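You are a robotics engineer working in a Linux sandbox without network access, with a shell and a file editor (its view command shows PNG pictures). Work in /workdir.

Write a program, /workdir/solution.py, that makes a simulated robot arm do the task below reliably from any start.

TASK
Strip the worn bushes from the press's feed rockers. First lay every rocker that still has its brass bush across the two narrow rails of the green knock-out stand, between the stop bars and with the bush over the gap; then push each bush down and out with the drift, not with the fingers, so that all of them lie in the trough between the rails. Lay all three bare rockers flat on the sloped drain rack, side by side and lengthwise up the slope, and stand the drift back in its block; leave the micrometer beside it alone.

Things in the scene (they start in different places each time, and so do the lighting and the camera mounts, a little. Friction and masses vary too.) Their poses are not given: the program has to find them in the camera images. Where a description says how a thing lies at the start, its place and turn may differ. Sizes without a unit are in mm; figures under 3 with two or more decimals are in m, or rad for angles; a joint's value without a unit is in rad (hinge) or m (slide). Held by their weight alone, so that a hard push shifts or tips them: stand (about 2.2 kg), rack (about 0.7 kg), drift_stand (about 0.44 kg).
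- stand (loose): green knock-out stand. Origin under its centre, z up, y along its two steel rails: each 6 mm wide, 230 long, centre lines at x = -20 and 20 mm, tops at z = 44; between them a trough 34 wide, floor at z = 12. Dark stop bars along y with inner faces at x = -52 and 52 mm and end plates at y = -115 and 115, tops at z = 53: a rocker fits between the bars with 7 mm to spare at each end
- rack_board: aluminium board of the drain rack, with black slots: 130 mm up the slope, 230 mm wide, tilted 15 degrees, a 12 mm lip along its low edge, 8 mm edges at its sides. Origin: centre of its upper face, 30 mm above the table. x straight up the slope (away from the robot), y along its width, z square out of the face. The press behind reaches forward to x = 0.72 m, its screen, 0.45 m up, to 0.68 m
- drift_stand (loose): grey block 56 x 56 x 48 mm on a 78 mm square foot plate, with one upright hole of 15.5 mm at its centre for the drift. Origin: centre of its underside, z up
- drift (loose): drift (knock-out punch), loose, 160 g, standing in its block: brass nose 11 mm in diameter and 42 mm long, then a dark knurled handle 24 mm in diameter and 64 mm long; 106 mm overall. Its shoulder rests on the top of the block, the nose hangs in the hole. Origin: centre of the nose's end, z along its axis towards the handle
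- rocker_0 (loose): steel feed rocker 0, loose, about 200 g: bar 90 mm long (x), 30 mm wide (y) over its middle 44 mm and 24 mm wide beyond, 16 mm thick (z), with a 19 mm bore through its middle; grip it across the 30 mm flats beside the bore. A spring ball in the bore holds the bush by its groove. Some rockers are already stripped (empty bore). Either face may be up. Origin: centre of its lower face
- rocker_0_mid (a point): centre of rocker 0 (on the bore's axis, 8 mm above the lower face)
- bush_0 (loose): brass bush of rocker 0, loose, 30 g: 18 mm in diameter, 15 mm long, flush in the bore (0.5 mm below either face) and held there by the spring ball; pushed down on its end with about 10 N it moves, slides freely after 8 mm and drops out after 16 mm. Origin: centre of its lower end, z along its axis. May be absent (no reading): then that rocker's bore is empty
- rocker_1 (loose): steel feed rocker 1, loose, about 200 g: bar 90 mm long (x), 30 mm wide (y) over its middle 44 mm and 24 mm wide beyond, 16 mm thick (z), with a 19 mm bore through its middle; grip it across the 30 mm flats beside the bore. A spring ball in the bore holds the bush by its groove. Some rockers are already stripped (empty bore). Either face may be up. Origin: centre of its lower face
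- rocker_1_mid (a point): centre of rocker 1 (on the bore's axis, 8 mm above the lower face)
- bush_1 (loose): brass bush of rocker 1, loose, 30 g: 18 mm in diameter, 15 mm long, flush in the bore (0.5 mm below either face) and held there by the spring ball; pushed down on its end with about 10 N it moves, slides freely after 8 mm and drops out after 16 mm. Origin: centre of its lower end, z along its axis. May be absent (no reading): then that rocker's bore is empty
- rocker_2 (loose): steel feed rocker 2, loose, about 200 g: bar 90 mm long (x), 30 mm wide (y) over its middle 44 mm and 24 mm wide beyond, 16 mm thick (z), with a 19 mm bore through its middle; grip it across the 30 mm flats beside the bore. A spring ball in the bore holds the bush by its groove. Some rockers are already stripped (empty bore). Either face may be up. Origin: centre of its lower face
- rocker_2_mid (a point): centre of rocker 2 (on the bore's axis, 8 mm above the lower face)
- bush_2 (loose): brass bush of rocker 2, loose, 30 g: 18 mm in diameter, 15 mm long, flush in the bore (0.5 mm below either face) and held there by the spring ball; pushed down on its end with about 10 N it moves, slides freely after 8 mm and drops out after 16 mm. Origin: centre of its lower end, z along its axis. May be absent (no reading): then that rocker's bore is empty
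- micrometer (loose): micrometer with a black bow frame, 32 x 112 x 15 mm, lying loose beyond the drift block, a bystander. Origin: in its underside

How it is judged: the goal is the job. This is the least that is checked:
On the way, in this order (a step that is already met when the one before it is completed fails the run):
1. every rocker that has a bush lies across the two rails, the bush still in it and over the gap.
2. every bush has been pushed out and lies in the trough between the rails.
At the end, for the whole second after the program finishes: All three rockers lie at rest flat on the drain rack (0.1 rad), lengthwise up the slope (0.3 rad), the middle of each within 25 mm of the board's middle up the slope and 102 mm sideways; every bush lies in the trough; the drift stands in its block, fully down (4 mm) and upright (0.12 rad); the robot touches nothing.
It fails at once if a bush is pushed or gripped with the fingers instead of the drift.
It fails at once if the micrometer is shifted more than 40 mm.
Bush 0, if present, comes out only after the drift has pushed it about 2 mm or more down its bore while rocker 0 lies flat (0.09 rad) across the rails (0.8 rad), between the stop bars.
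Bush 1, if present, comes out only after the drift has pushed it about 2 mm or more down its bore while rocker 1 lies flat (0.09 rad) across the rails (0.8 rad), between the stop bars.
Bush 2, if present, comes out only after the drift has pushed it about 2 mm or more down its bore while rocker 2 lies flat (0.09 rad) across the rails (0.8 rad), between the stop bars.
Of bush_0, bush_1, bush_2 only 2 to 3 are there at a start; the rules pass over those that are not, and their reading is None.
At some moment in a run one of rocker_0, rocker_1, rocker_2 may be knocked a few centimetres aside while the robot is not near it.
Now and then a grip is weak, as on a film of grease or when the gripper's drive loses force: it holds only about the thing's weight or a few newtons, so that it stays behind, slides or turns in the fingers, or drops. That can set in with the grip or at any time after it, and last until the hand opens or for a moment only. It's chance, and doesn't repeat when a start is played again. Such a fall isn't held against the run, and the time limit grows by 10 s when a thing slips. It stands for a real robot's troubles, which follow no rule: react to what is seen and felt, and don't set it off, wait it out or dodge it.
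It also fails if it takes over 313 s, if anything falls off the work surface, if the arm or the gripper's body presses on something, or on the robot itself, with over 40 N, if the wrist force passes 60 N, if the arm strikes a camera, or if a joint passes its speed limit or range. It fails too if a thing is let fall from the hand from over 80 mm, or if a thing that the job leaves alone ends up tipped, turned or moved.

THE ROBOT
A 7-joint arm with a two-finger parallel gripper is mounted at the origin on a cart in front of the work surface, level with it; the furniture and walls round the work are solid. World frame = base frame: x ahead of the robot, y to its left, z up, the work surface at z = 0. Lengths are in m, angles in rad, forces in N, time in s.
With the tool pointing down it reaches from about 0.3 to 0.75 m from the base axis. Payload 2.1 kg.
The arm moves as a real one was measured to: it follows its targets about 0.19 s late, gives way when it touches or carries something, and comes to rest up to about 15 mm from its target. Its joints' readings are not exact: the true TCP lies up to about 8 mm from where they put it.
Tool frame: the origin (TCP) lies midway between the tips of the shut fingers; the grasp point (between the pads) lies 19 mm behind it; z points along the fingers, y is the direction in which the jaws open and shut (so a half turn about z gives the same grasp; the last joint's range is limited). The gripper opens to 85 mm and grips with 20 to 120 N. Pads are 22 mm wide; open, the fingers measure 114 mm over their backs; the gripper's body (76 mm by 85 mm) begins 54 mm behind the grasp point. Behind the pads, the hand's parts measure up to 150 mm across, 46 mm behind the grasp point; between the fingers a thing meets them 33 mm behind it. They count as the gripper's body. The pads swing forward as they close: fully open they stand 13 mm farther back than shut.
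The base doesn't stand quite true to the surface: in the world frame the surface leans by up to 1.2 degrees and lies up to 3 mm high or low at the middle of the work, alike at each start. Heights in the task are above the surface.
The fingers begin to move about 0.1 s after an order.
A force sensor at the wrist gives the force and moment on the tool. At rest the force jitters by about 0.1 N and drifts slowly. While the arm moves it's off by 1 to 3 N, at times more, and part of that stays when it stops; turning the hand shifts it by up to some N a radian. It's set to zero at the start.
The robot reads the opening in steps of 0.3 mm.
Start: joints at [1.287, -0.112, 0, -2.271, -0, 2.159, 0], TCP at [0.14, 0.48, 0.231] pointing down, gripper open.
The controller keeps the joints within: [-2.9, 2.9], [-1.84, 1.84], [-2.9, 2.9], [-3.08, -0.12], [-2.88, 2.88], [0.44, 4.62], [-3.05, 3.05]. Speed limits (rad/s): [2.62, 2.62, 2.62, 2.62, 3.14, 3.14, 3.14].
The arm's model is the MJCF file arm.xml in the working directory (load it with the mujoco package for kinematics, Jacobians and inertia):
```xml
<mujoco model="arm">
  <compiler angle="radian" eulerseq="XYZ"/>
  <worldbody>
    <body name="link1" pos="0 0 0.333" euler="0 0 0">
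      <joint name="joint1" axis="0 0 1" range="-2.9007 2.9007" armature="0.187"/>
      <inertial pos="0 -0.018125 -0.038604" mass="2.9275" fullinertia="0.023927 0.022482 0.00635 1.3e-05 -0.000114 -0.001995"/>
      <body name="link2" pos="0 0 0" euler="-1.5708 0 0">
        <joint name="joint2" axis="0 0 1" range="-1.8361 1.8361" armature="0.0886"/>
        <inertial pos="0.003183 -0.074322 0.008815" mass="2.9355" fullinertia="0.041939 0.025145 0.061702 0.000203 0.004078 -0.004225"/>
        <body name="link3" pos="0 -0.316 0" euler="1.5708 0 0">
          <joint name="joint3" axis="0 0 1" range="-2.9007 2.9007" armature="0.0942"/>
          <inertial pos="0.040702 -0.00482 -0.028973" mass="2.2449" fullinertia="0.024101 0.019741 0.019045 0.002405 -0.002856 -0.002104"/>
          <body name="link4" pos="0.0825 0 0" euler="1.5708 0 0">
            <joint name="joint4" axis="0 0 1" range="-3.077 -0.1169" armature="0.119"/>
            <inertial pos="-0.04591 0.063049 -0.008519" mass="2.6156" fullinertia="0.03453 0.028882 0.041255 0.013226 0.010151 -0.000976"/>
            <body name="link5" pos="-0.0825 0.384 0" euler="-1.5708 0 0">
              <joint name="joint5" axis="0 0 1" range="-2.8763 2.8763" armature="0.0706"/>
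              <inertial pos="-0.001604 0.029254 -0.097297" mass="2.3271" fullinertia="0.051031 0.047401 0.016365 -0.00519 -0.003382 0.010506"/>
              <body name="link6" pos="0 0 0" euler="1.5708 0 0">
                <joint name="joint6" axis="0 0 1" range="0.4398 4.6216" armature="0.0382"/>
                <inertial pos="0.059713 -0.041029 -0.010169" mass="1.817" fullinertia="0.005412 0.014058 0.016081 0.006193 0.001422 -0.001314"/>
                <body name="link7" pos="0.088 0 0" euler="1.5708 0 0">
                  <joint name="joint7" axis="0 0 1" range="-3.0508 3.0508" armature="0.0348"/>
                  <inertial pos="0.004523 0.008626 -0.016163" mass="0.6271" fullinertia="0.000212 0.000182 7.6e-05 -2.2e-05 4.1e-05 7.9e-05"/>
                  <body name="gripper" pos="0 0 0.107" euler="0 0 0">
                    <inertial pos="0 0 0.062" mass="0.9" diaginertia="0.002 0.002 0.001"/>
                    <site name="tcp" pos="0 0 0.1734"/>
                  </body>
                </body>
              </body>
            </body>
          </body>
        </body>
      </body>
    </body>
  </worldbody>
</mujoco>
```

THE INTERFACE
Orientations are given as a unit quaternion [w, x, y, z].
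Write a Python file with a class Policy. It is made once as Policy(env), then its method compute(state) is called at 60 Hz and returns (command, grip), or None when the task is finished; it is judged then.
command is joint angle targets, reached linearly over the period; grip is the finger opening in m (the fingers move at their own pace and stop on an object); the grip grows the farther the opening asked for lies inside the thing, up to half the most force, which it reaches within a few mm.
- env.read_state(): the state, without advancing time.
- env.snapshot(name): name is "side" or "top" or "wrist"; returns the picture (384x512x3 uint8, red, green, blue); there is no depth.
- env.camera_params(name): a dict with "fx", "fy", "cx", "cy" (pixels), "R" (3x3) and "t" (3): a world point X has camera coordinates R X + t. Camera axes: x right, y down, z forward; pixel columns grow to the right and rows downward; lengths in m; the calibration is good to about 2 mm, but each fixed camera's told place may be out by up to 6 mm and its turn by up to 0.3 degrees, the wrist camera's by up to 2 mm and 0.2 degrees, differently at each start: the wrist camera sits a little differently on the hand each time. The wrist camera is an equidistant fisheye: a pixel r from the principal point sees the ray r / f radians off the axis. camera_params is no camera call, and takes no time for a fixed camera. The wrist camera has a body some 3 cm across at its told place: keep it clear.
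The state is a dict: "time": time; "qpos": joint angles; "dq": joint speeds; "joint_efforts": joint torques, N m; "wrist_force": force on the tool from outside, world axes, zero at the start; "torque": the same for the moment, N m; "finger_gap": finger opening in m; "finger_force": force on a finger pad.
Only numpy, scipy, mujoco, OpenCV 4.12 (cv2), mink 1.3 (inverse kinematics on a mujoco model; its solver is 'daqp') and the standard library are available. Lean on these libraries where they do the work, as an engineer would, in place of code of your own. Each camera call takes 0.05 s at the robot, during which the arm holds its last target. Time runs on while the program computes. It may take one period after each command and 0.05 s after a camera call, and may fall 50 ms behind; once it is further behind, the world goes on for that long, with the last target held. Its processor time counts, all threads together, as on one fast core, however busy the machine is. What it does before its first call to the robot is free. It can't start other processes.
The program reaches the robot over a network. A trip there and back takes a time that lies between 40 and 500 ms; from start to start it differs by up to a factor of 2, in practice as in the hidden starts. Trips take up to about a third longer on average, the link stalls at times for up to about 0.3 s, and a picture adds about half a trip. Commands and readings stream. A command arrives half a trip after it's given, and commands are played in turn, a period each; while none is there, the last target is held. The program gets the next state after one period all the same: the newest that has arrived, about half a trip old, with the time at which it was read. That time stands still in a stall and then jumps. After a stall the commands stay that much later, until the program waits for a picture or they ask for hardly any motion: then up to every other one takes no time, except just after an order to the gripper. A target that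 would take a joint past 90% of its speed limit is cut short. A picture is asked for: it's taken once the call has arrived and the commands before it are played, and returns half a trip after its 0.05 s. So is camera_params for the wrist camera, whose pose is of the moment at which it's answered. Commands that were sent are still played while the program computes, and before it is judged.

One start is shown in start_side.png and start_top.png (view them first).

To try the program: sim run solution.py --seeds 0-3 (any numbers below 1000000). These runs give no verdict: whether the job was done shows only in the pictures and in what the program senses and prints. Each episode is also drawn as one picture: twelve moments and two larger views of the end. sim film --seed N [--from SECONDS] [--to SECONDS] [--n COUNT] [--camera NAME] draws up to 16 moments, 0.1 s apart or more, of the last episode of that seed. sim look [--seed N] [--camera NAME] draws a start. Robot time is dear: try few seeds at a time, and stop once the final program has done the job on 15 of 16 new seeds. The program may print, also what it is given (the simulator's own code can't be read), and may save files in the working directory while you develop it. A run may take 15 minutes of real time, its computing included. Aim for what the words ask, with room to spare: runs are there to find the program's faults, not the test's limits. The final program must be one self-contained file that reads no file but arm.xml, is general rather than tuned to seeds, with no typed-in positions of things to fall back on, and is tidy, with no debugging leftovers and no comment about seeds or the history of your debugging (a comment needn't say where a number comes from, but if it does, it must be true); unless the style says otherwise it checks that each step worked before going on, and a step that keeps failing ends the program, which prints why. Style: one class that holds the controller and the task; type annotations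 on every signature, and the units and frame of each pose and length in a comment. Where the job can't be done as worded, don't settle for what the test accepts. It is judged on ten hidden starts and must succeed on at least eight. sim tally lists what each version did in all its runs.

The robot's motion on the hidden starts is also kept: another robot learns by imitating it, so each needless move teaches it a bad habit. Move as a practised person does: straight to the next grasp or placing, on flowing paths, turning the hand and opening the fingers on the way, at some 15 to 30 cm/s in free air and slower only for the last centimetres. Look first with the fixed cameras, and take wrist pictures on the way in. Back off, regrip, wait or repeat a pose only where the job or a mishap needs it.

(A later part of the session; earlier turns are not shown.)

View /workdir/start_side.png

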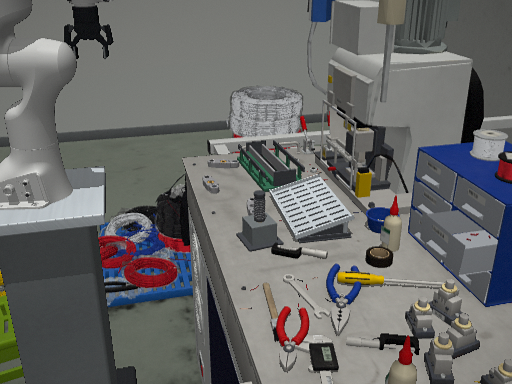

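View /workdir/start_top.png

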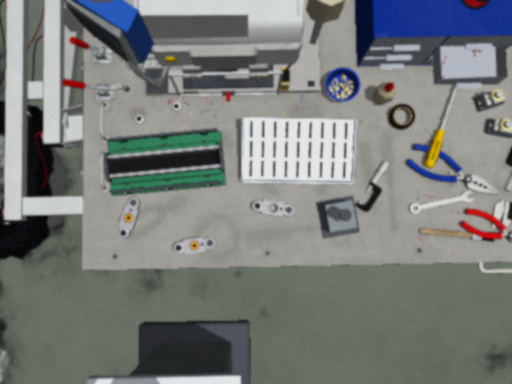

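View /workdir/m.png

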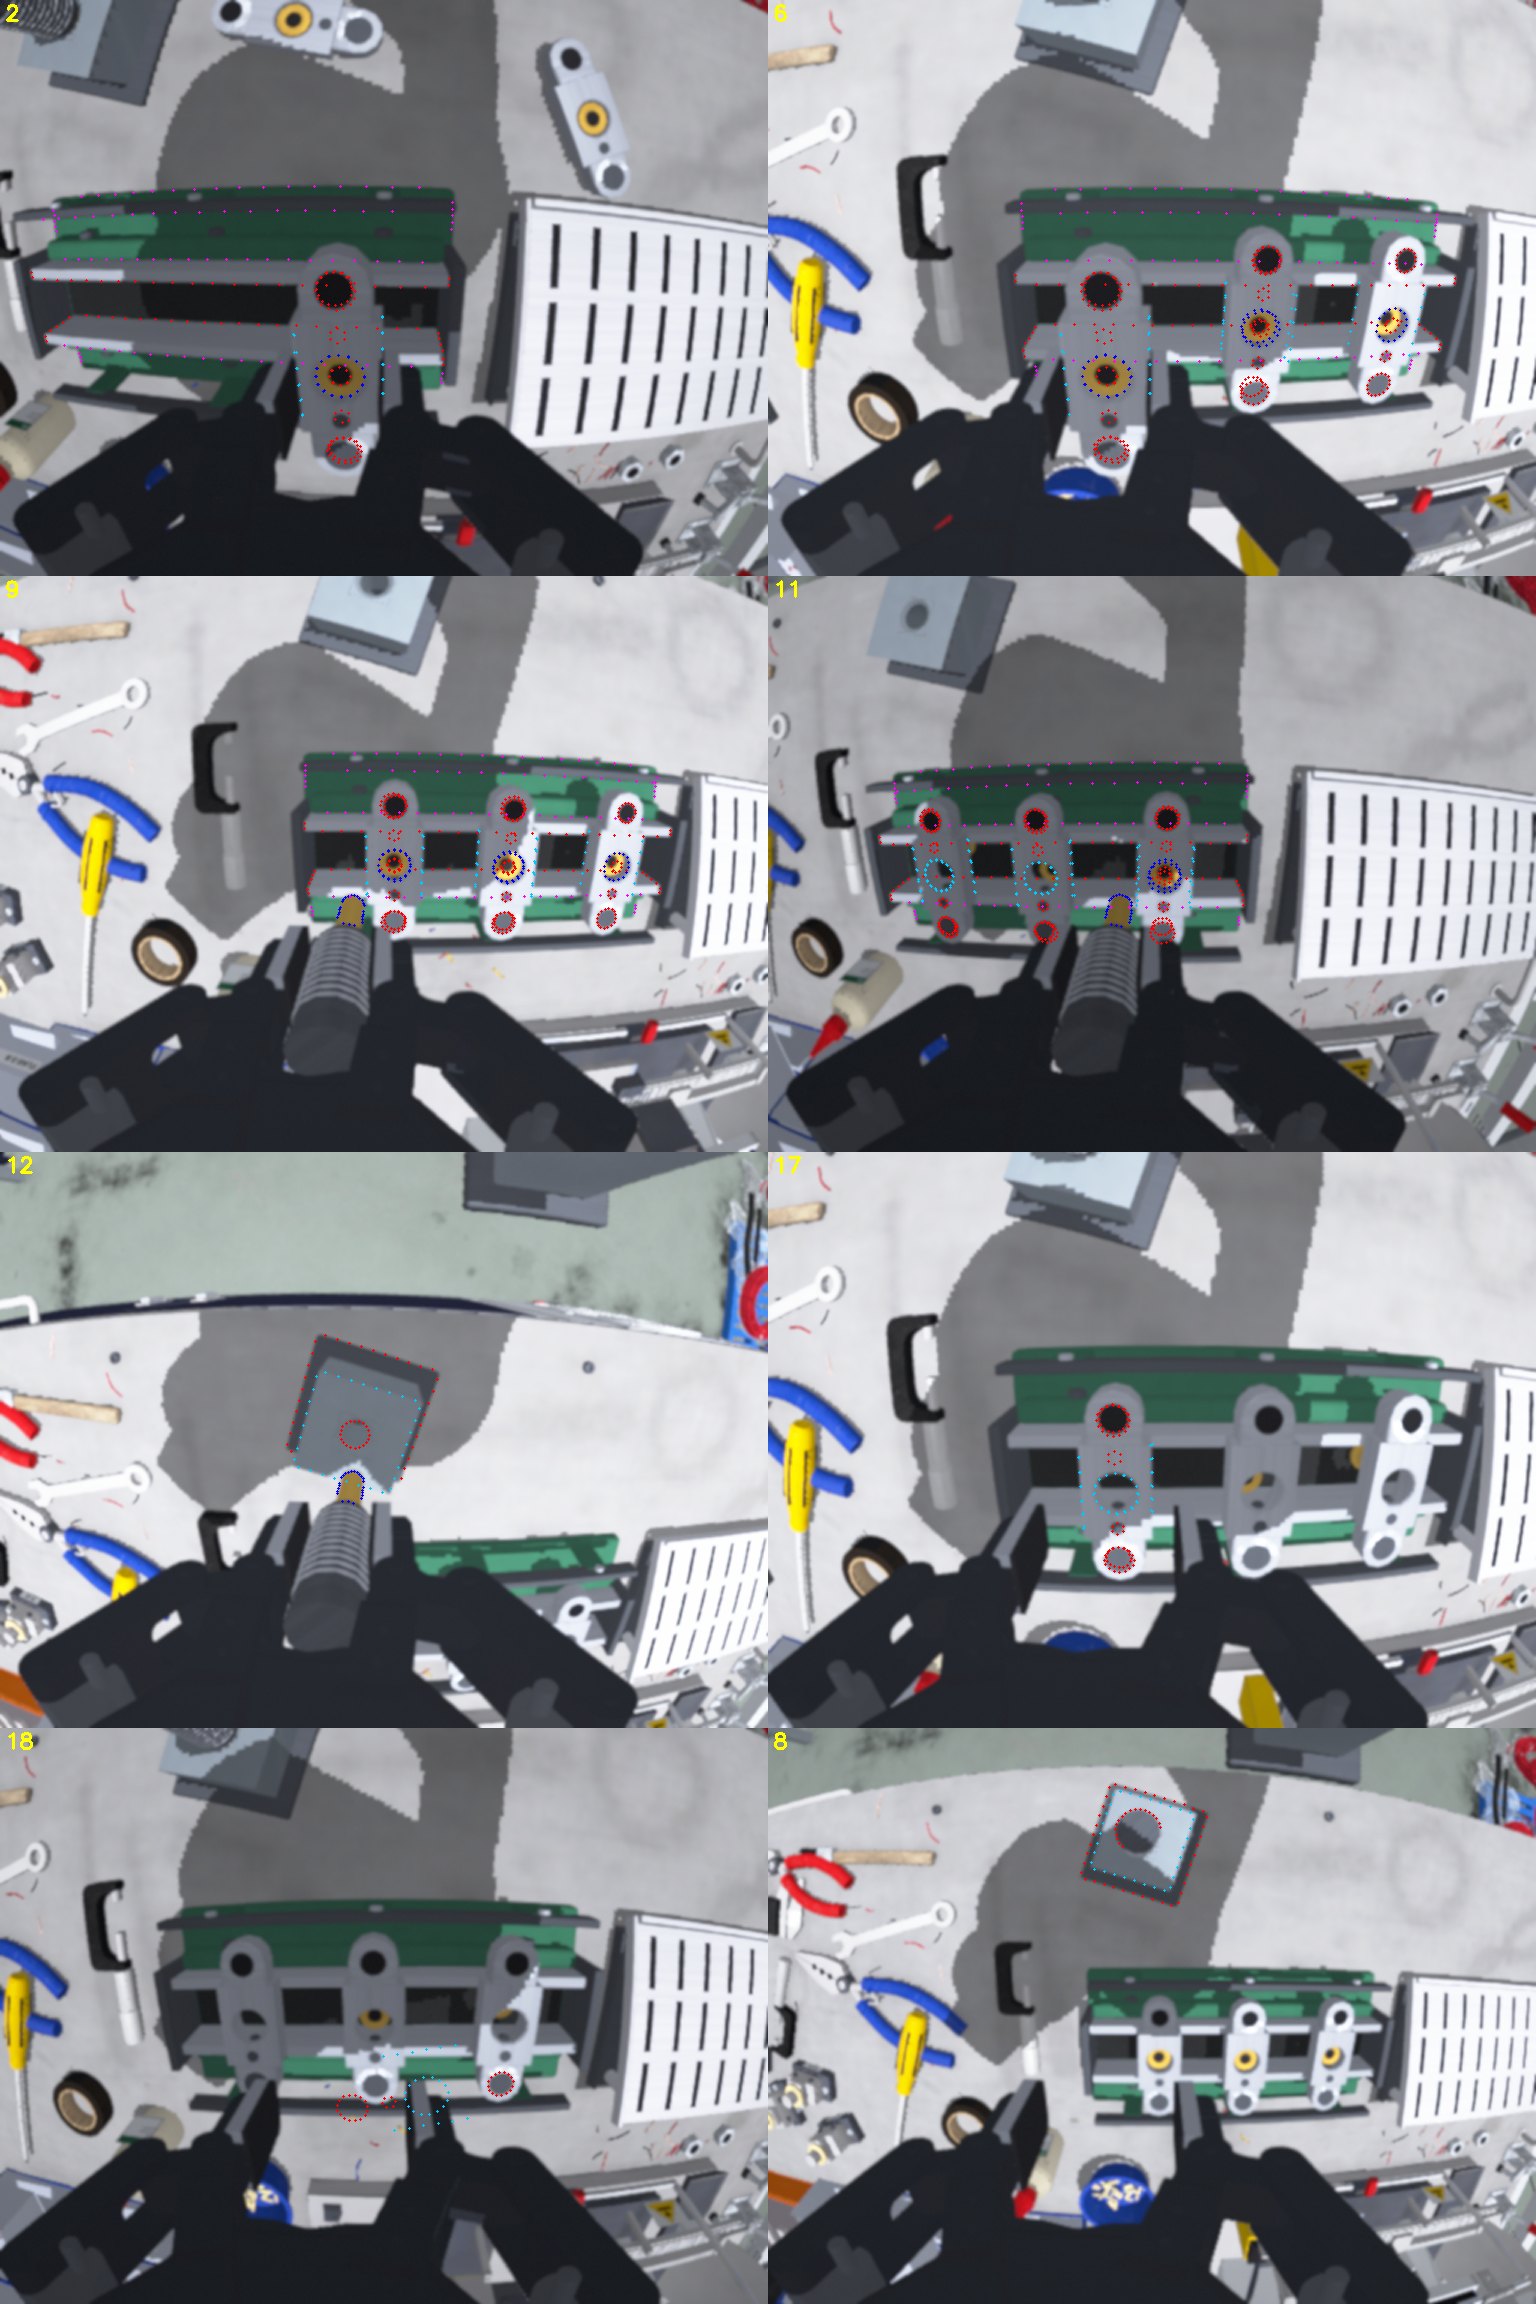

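```bash
cd /workdir; python dev/tr.py 1715 30.4 31.6 2; echo; python dev/tr.py 1715 32.8 34 2; echo; python dev/tr.py 1715 36.2 37 2
cat > dev/fr.py <<'E'
import pickle,numpy as np,mujoco,sys
from scipy.ndimage import gaussian_filter1d as gf
np.set_printoptions(precision=3,suppress=True,linewidth=170)
m=mujoco.MjModel.from_xml_path('arm.xml'); d=mujoco.MjData(m)
for tag in sys.argv[1:]:
    L=pickle.load(open(f'data/run{tag}.pkl','rb'))['L']
    T=np.array([x['st']['time'] for x in L]); T,iu=np.unique(T,return_index=True); L=[L[i] for i in iu]
    Q,V,E=[np.array([x['st'][k] for x in L]) for k in('qpos','dq','joint_efforts')]
    free=np.array([x['held'] is None and not x['touch'] for x in L])&(np.gradient(T)<.03)
    tg=np.arange(0,T[-1],1/120); Vg=np.array([np.interp(tg,T,V[:,j]) for j in range(7)]).T; Ag=np.gradient(gf(Vg,2,axis=0),axis=0)*120
    A=np.array([np.interp(T,tg,Ag[:,j]) for j in range(7)]).T; Y=[];G=[]
    for q,v,a,e in zip(Q,V,A,E):
        d.qpos[:]=q;d.qvel[:]=v;d.qacc[:]=a; mujoco.mj_inverse(m,d); Y.append(e-d.qfrc_inverse); G.append(d.qfrc_bias.copy())
    Y=np.array(Y);G=np.array(G)
    for j in range(7):
        k=free&(abs(V[:,j])>.015)
        if k.sum()<20: continue
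        X=np.c_[np.sign(V[:,j]),V[:,j],np.ones(len(V)),A[:,j],(G[:,j]-G[k,j].mean())]
        c=np.linalg.lstsq(X[k],Y[k,j],rcond=None)[0]; print(tag,j,c,(X[k]@c-Y[k,j]).std().round(3),k.sum(),G[k,j].mean().round(1))
    print('trim',np.array([x['trim'] for x in L])[::150])
E
python dev/fr.py 1715;  python dev/pics.py 1715 9,10,11,12,13,16 5 190,180,290,340
```

View /workdir/m.png

```text
30.43 [ 585.1 -294.9  124.2] [ 586.6 -313.4  143.5] F [ 1.0 -0.9 -1.9] gap 22.8 ask 14 ff 58.7 br 1.6 cpu 1.1
30.46 [ 585.1 -294.2  122.2] [ 586.5 -313.0  143.0] F [ 0.9 -1.4 -1.5] gap 22.8 ask 14 ff 58.7 br 1.1 cpu 2.5
30.50 [ 585.1 -294.0  120.3] [ 586.4 -312.2  142.2] F [ 1.1 -1.7 -1.1] gap 22.8 ask 14 ff 58.7 br 0.1 cpu 0.0
30.52 [ 585.1 -293.9  118.5] [ 586.4 -311.4  141.5] F [ 1.0 -2.3 -0.7] gap 22.8 ask 14 ff 58.7 br -0.9 cpu 1.6
30.56 [ 585.1 -293.9  116.7] [ 586.3 -309.7  140.3] F [ 0.8 -2.4 -0.6] gap 22.8 ask 14 ff 58.7 br -1.9 cpu 2.7
30.60 [ 585.1 -293.9  115.0] [ 586.2 -306.6  138.1] F [ 1.0 -1.7 -0.8] gap 22.8 ask 14 ff 58.7 br -2.9 cpu 0.9
30.62 [ 585.1 -293.9  113.4] [ 586.1 -304.5  136.4] F [ 0.2 -1.7 -1.5] gap 22.8 ask 14 ff 58.7 br -3.9 cpu 0.0
30.66 [ 585.1 -293.9  111.9] [ 585.9 -301.5  134.0] F [ 0.5 -0.7 -1.1] gap 22.8 ask 14 ff 58.7 br -4.9 cpu 1.4
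30.69 [ 585.0 -294.0  110.5] [ 585.8 -298.8  131.5] F [ 0.3  0.3 -1.3] gap 22.8 ask 14 ff 58.7 br -5.0 cpu 1.6
30.73 [ 585.0 -294.0  109.1] [ 585.6 -296.6  129.1] F [ 0.5  0.5 -2.2] gap 22.8 ask 14 ff 58.7 br -5.0 cpu 1.5
30.76 [ 585.0 -294.0  107.8] [ 585.4 -295.1  126.9] F [ 0.5  0.3 -1.7] gap 22.8 ask 14 ff 58.7 br -5.0 cpu 1.4
30.79 [ 585.0 -294.0  106.6] [ 585.0 -294.2  124.9] F [ 0.6  0.3 -1.2] gap 22.8 ask 14 ff 58.7 br -5.0 cpu 0.0
30.82 [ 585.0 -294.0  105.3] [ 584.8 -293.9  123.5] F [ 0.8 -0.4 -1.0] gap 22.8 ask 14 ff 58.7 br -5.0 cpu 1.8
30.86 [ 585.0 -294.0  104.0] [ 584.3 -293.6  121.0] F [ 0.4 -0.8 -1.0] gap 22.8 ask 14 ff 58.7 br -5.0 cpu 1.8
30.89 [ 585.0 -294.0  102.7] [ 583.9 -293.4  118.7] F [ 0.4 -1.1 -0.9] gap 22.8 ask 14 ff 58.7 br -5.0 cpu 0.0
30.92 [ 585.0 -294.0  101.4] [ 583.6 -293.2  116.9] F [ 0.8 -1.0 -1.1] gap 22.8 ask 14 ff 58.7 br -4.5 cpu 0.6
30.94 [ 585.0 -294.0  100.1] [ 583.2 -293.0  114.9] F [ 0.6 -1.1 -0.4] gap 22.8 ask 14 ff 58.7 br -3.5 cpu 0.7
30.98 [ 585.0 -294.0   98.9] [ 582.6 -292.7  111.4] F [ 0.9 -0.9  0.2] gap 22.8 ask 14 ff 58.8 br -2.5 cpu 1.9
31.02 [ 585.0 -294.0   97.9] [ 582.1 -292.4  108.0] F [ 1.0 -0.9 -1.5] gap 22.8 ask 14 ff 58.8 br -1.5 cpu 0.0
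31.05 [ 585.0 -294.0   96.9] [ 581.7 -292.3  105.8] F [ 0.8 -0.7 -1.7] gap 22.8 ask 14 ff 58.8 br -0.5 cpu 2.2
31.09 [ 585.0 -294.0   96.2] [ 581.2 -292.0  102.2] F [ 0.9 -0.9 -1.4] gap 22.8 ask 14 ff 58.8 br 0.5 cpu 1.8
31.12 [ 585.0 -294.0   95.8] [ 581.0 -291.9  100.1] F [ 1.2 -1.0 -1.8] gap 22.8 ask 14 ff 58.8 br 1.5 cpu 0.0
31.16 [ 585.0 -294.0   95.5] [ 580.9 -291.8   97.0] F [ 1.1 -0.6 -1.8] gap 22.8 ask 14 ff 58.8 br 1.6 cpu 0.0
31.19 [ 585.0 -294.0   95.4] [ 580.9 -291.8   94.7] F [ 1.2 -0.7 -1.7] gap 22.8 ask 14 ff 58.8 br 1.6 cpu 0.0
31.22 [ 585.0 -294.0   95.3] [ 580.9 -291.8   93.1] F [ 1.5 -0.8 -1.9] gap 22.8 ask 14 ff 58.8 br 1.6 cpu 0.0
31.26 [ 585.0 -294.0   95.3] [ 580.9 -291.8   90.8] F [ 1.2 -0.4 -2.4] gap 22.8 ask 14 ff 58.8 br 1.6 cpu 0.0
31.29 [ 585.0 -294.0   95.3] [ 580.9 -291.8   89.3] F [ 0.8 -0.4 -2.5] gap 22.8 ask 14 ff 58.8 br 1.6 cpu 0.0
31.32 [ 585.0 -294.0   95.4] [ 581.0 -291.9   88.2] F [ 0.9 -0.9 -2.3] gap 22.8 ask 14 ff 58.8 br 1.6 cpu 0.0
31.36 [ 585.0 -294.0   95.7] [ 581.2 -292.0   87.6] F [ 0.7 -0.8 -2.3] gap 22.8 ask 14 ff 58.8 br 1.6 cpu 0.0
31.39 [ 585.0 -294.0   96.5] [ 581.5 -292.1   87.6] F [ 0.5 -0.7 -2.2] gap 22.8 ask 14 ff 58.8 br 1.6 cpu 0.0
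31.43 [ 585.0 -294.0   98.0] [ 581.9 -292.3   87.9] F [ 0.6 -1.1 -1.8] gap 22.8 ask 14 ff 58.8 br 1.6 cpu 0.0
31.45 [ 585.0 -294.0  100.3] [ 582.3 -292.5   88.3] F [ 0.5 -0.9 -1.6] gap 22.8 ask 14 ff 58.8 br 1.6 cpu 0.0
31.49 [ 585.0 -294.0  103.5] [ 583.0 -292.8   89.1] F [ 0.5 -0.9 -1.4] gap 22.8 ask 14 ff 58.7 br 1.6 cpu 2.1
31.52 [ 585.0 -294.0  107.6] [ 583.4 -293.0   89.9] F [ 0.7 -0.8 -1.5] gap 22.8 ask 14 ff 58.7 br 1.6 cpu 2.2
31.56 [ 585.0 -293.9  112.4] [ 583.7 -293.2   90.6] F [ 0.6 -0.9 -1.4] gap 22.8 ask 14 ff 58.7 br 1.6 cpu 0.0
31.59 [ 585.1 -293.8  117.8] [ 583.9 -293.3   91.2] F [ 0.6 -0.9 -1.3] gap 22.8 ask 14 ff 58.7 br 1.6 cpu 0.0

32.81 [ 583.7 -226.8  124.6] [ 586.0 -243.1  144.0] F [ 0.8 -2.2 -0.3] gap 22.8 ask 14 ff 58.8 br 1.6 cpu 0.0
32.86 [ 583.7 -226.1  122.6] [ 586.1 -238.9  140.3] F [ 0.7 -1.7 -1.2] gap 22.8 ask 14 ff 58.8 br 1.1 cpu 1.3
32.88 [ 583.6 -225.8  120.7] [ 586.1 -236.4  138.1] F [ 1.1 -1.3 -1.3] gap 22.8 ask 14 ff 58.8 br 0.1 cpu 0.0
32.92 [ 583.6 -225.8  118.8] [ 586.1 -233.2  135.1] F [ 1.2 -0.4 -1.8] gap 22.8 ask 14 ff 58.8 br -0.9 cpu 0.0
32.96 [ 583.6 -225.8  117.0] [ 585.8 -229.7  131.5] F [ 1.2  0.0 -2.3] gap 22.8 ask 14 ff 58.7 br -1.9 cpu 0.0
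32.98 [ 583.6 -225.8  115.3] [ 585.5 -228.1  129.6] F [ 0.7  0.4 -1.8] gap 22.8 ask 14 ff 58.7 br -2.9 cpu 0.0
33.02 [ 583.6 -225.8  113.7] [ 585.1 -226.4  126.8] F [ 0.5  0.5 -1.9] gap 22.8 ask 14 ff 58.7 br -3.9 cpu 0.0
33.06 [ 583.6 -225.8  112.2] [ 584.8 -225.8  124.7] F [ 0.6 -0.0 -1.3] gap 22.8 ask 14 ff 58.7 br -4.9 cpu 1.7
33.09 [ 583.6 -225.8  110.7] [ 584.6 -225.7  122.6] F [ 0.9 -0.2 -1.1] gap 22.8 ask 14 ff 58.7 br -5.0 cpu 0.0
33.12 [ 583.6 -225.8  109.3] [ 584.3 -225.6  120.3] F [ 0.7 -0.8 -1.3] gap 22.8 ask 14 ff 58.7 br -5.0 cpu 1.4
33.16 [ 583.6 -225.8  108.0] [ 584.0 -225.4  117.8] F [ 1.7 -0.2 -1.1] gap 22.8 ask 14 ff 58.7 br -5.0 cpu 2.2
33.19 [ 583.6 -225.8  106.6] [ 583.5 -225.2  115.1] F [ 1.5 -0.7 -0.8] gap 22.8 ask 14 ff 58.7 br -5.0 cpu 2.2
33.23 [ 583.6 -225.8  105.3] [ 583.0 -225.0  112.1] F [ 1.5 -0.8 -1.5] gap 22.8 ask 14 ff 58.8 br -5.0 cpu 0.5
33.26 [ 583.6 -225.9  104.0] [ 582.4 -224.8  109.0] F [ 1.7 -0.5 -0.6] gap 22.8 ask 14 ff 58.8 br -5.0 cpu 0.5
33.29 [ 583.6 -225.9  102.6] [ 581.9 -224.6  106.0] F [ 1.0 -0.0 -1.3] gap 22.8 ask 14 ff 58.8 br -5.0 cpu 2.2
33.32 [ 583.6 -225.9  101.3] [ 581.5 -224.4  103.7] F [ 1.1 -0.8 -1.5] gap 22.8 ask 14 ff 58.8 br -4.0 cpu 0.0
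33.36 [ 583.6 -225.9  100.0] [ 581.0 -224.2  100.1] F [ 1.3 -0.9 -1.3] gap 22.8 ask 14 ff 58.8 br -3.0 cpu 0.0
33.38 [ 583.5 -225.9   98.8] [ 580.8 -224.2   98.1] F [ 0.3 -0.7 -1.6] gap 22.8 ask 14 ff 58.8 br -2.0 cpu 1.3
33.42 [ 583.5 -225.9   97.8] [ 580.6 -224.1   95.6] F [ 0.5 -1.1 -1.8] gap 22.8 ask 14 ff 58.8 br -1.0 cpu 1.9
33.46 [ 583.5 -225.9   96.9] [ 580.4 -224.0   92.8] F [ 0.8 -0.3 -2.1] gap 22.8 ask 14 ff 58.8 br 0.0 cpu 1.5
33.48 [ 583.5 -225.9   96.3] [ 580.4 -224.0   91.4] F [ 0.7 -0.3 -1.9] gap 22.8 ask 14 ff 58.8 br 1.0 cpu 0.0
33.52 [ 583.5 -225.9   95.9] [ 580.5 -224.0   89.7] F [ 0.3 -0.8 -2.2] gap 22.8 ask 14 ff 58.8 br 1.6 cpu 0.0
33.56 [ 583.5 -225.9   95.7] [ 580.8 -224.2   88.3] F [ 0.9 -1.0 -2.4] gap 22.8 ask 14 ff 58.8 br 1.6 cpu 2.2
33.59 [ 583.5 -225.9   95.7] [ 581.1 -224.3   87.7] F [ 0.8 -0.9 -2.5] gap 22.8 ask 14 ff 58.8 br 1.6 cpu 2.6
33.63 [ 583.5 -225.9   95.6] [ 581.6 -224.5   87.8] F [ 0.7 -0.6 -2.2] gap 22.8 ask 14 ff 58.8 br 1.6 cpu 0.8
33.65 [ 583.5 -225.9   95.6] [ 581.9 -224.6   87.9] F [ 1.1 -0.8 -1.7] gap 22.8 ask 14 ff 58.8 br 1.6 cpu 0.0
33.68 [ 583.5 -225.9   95.7] [ 582.6 -224.9   88.5] F [ 0.9 -0.9 -1.7] gap 22.8 ask 14 ff 58.7 br 1.6 cpu 1.8
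33.73 [ 583.5 -225.9   95.8] [ 583.3 -225.2   89.3] F [ 0.6 -0.6 -1.7] gap 22.8 ask 14 ff 58.7 br 1.6 cpu 0.0
33.75 [ 583.5 -225.9   96.4] [ 583.7 -225.3   89.9] F [ 1.0 -0.9 -2.0] gap 22.8 ask 14 ff 58.7 br 1.6 cpu 1.6
33.78 [ 583.5 -225.9   97.5] [ 584.2 -225.5   90.7] F [ 0.9 -1.1 -1.4] gap 22.8 ask 14 ff 58.7 br 1.6 cpu 1.3
33.82 [ 583.5 -225.9   99.4] [ 584.5 -225.6   91.3] F [ 1.3 -0.9 -1.1] gap 22.8 ask 14 ff 58.7 br 1.6 cpu 2.5
33.85 [ 583.6 -225.9  102.1] [ 584.7 -225.7   91.9] F [ 1.0 -1.2 -1.0] gap 22.8 ask 14 ff 58.7 br 1.6 cpu 2.6
33.89 [ 583.6 -225.8  105.8] [ 584.9 -225.8   92.4] F [ 0.7 -1.1 -1.3] gap 22.8 ask 14 ff 58.7 br 1.6 cpu 0.0
33.92 [ 583.6 -225.8  110.3] [ 585.1 -225.8   93.0] F [ 0.8 -0.9 -2.0] gap 22.8 ask 14 ff 58.7 br 1.6 cpu 2.0
33.96 [ 583.6 -225.8  115.5] [ 585.3 -225.9   94.0] F [ 0.7 -1.3 -2.5] gap 22.8 ask 14 ff 58.7 br 1.6 cpu 2.6
33.99 [ 583.4 -226.0  121.2] [ 585.2 -225.9   95.7] F [ 0.6 -1.2 -3.2] gap 22.8 ask 14 ff 58.7 br 1.6 cpu 0.0

36.23 [ 431.7 -373.8   83.7] [ 430.3 -374.2   93.7] F [ 0.8 -0.8 -1.8] gap 22.8 ask 14 ff 58.7 br 1.6 cpu 0.8
36.25 [ 431.8 -373.8   81.7] [ 430.3 -374.3   92.3] F [ 0.7 -0.8 -1.6] gap 22.8 ask 14 ff 58.7 br 1.6 cpu 0.0
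36.28 [ 431.8 -373.8   79.7] [ 430.4 -374.3   90.4] F [ 0.6 -0.9 -1.7] gap 22.8 ask 14 ff 58.7 br 1.6 cpu 0.7
36.32 [ 431.8 -373.8   77.8] [ 430.5 -374.4   88.5] F [ 0.9 -1.1 -1.5] gap 22.8 ask 14 ff 58.7 br 1.6 cpu 1.3
36.35 [ 431.9 -373.8   75.8] [ 430.6 -374.4   86.6] F [ 0.1 -1.5 -1.5] gap 22.8 ask 14 ff 58.7 br 1.6 cpu 0.0
36.38 [ 431.9 -373.8   73.8] [ 430.7 -374.4   84.7] F [ 0.4 -1.0 -1.7] gap 22.8 ask 14 ff 58.7 br 1.6 cpu 2.4
36.42 [ 432.0 -373.8   71.9] [ 430.8 -374.4   82.8] F [ 0.3 -0.5 -1.6] gap 22.8 ask 14 ff 58.7 br 1.6 cpu 0.0
36.44 [ 432.0 -373.8   69.9] [ 430.9 -374.4   81.4] F [ 0.4 -0.8 -1.5] gap 22.8 ask 14 ff 58.7 br 1.6 cpu 1.3
36.48 [ 432.0 -373.9   68.0] [ 431.1 -374.4   78.9] F [ 1.1 -0.8 -1.5] gap 22.8 ask 14 ff 58.7 br 1.6 cpu 0.0
36.52 [ 432.1 -373.9   66.1] [ 431.2 -374.4   77.0] F [ 1.3 -1.0 -1.7] gap 22.8 ask 14 ff 58.7 br 1.6 cpu 0.0
36.54 [ 432.1 -373.9   64.3] [ 431.3 -374.4   75.5] F [ 1.2 -1.1 -1.3] gap 22.8 ask 14 ff 58.7 br 1.6 cpu 0.0
36.58 [ 432.1 -373.9   62.8] [ 431.4 -374.3   73.1] F [ 0.9 -0.7 -1.2] gap 22.8 ask 14 ff 58.7 br 1.6 cpu 0.0
36.61 [ 432.2 -373.9   61.5] [ 431.5 -374.3   71.6] F [ 0.7 -0.6 -1.7] gap 22.8 ask 14 ff 58.7 br 1.6 cpu 2.8
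36.65 [ 432.2 -373.9   60.6] [ 431.7 -374.3   69.2] F [ 0.5 -1.0 -1.8] gap 22.8 ask 14 ff 58.7 br 1.6 cpu 2.6
36.68 [ 432.2 -373.9   60.1] [ 431.8 -374.2   67.3] F [ 0.8 -0.9 -1.9] gap 22.8 ask 14 ff 58.7 br 1.6 cpu 1.8
36.71 [ 432.2 -373.9   59.8] [ 431.8 -374.2   65.8] F [ 0.6 -0.9 -1.7] gap 22.8 ask 14 ff 58.7 br 1.6 cpu 0.0
36.75 [ 432.2 -373.9   59.9] [ 432.7 -374.7   65.4] F [ 0.9 -1.1  0.3] gap 22.8 ask 14 ff 58.9 br 1.6 cpu 1.2
36.77 [ 432.2 -374.0   60.5] [ 433.1 -374.9   65.5] F [ 0.5 -0.7  0.3] gap 22.8 ask 14 ff 58.8 br 1.6 cpu 0.0
36.82 [ 432.2 -374.0   62.0] [ 433.2 -374.9   65.4] F [-0.0 -0.6  1.7] gap 22.8 ask 14 ff 59.2 br 1.6 cpu 0.6
36.85 [ 432.2 -374.1   64.7] [ 433.2 -374.9   65.4] F [ 0.0 -0.5  2.6] gap 22.8 ask 14 ff 59.2 br 1.6 cpu 0.7
36.88 [ 432.2 -374.2   68.9] [ 433.2 -374.9   65.4] F [-0.1 -0.5  2.0] gap 22.8 ask 14 ff 59.2 br 1.6 cpu 1.4
36.91 [ 432.2 -374.2   74.7] [ 433.2 -374.9   65.4] F [ 0.2 -0.4  2.2] gap 22.8 ask 14 ff 59.2 br 1.6 cpu 0.9
36.93 [ 432.3 -374.3   81.7] [ 433.2 -374.9   65.5] F [-0.0 -0.1  0.8] gap 22.8 ask 14 ff 59.1 br 1.6 cpu 1.5
36.98 [ 432.3 -374.4   89.7] [ 433.2 -375.0   65.8] F [ 0.7 -0.5 -2.3] gap 22.8 ask 14 ff 58.9 br 1.6 cpu 1.2
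1715 0 [ 0.772 -0.163 -0.052 -0.006  0.066] 0.1 465 0.0
1715 1 [ 1.086  0.083 -1.199 -0.015  0.016] 0.21 693 -37.1
1715 3 [ 0.57   0.094  0.846 -0.037  0.02 ] 0.145 590 20.5
1715 4 [ 0.915 -0.235  0.055 -0.004  0.119] 0.026 60 0.6
1715 5 [0.739 0.043 0.088 0.018 0.131] 0.072 694 2.4
1715 6 [ 0.326 -0.049 -0.005 -0.005 -1.251] 0.027 500 0.0
trim [[ 0.     0.     0.     0.     0.     0.     0.   ]
 [ 0.238  0.084  0.157 -0.11  -0.029  0.026 -0.065]
 [ 0.46   0.056  0.324 -0.311  0.023 -0.043  0.025]
 [-0.326 -0.492 -0.269 -0.083  0.139  0.106  0.036]
 [ 0.085  0.168  0.039 -0.135 -0.034  0.011  0.059]
 [-0.646 -0.43  -0.507  0.404  0.14   0.148  0.123]
 [ 0.115 -0.393  0.079 -0.053 -0.033 -0.008 -0.02 ]
 [ 0.206 -0.003  0.165 -0.093  0.06   0.041 -0.003]
 [ 0.117 -0.02   0.033  0.05  -0.06  -0.105  0.02 ]
 [-1.644  1.2   -1.592 -1.687 -0.114  0.286 -0.111]
 [-0.19  -2.     0.422  1.562  0.056 -0.175  0.024]
 [-0.128 -0.958  0.464  0.943  0.052  0.038  0.028]
 [-0.39   0.041  0.268 -0.066 -0.033  0.109 -0.021]
 [-0.248  0.074  0.377 -0.027 -0.053  0.102 -0.019]
 [-0.251  0.416  0.373 -0.283 -0.089 -0.027 -0.011]
 [-0.196  0.49   0.415 -0.137  0.017 -0.075  0.008]
 [-0.17   0.234  0.424 -0.114 -0.111 -0.094  0.03 ]
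 [-0.53  -0.081  0.16   0.006 -0.033 -0.027  0.009]]
```

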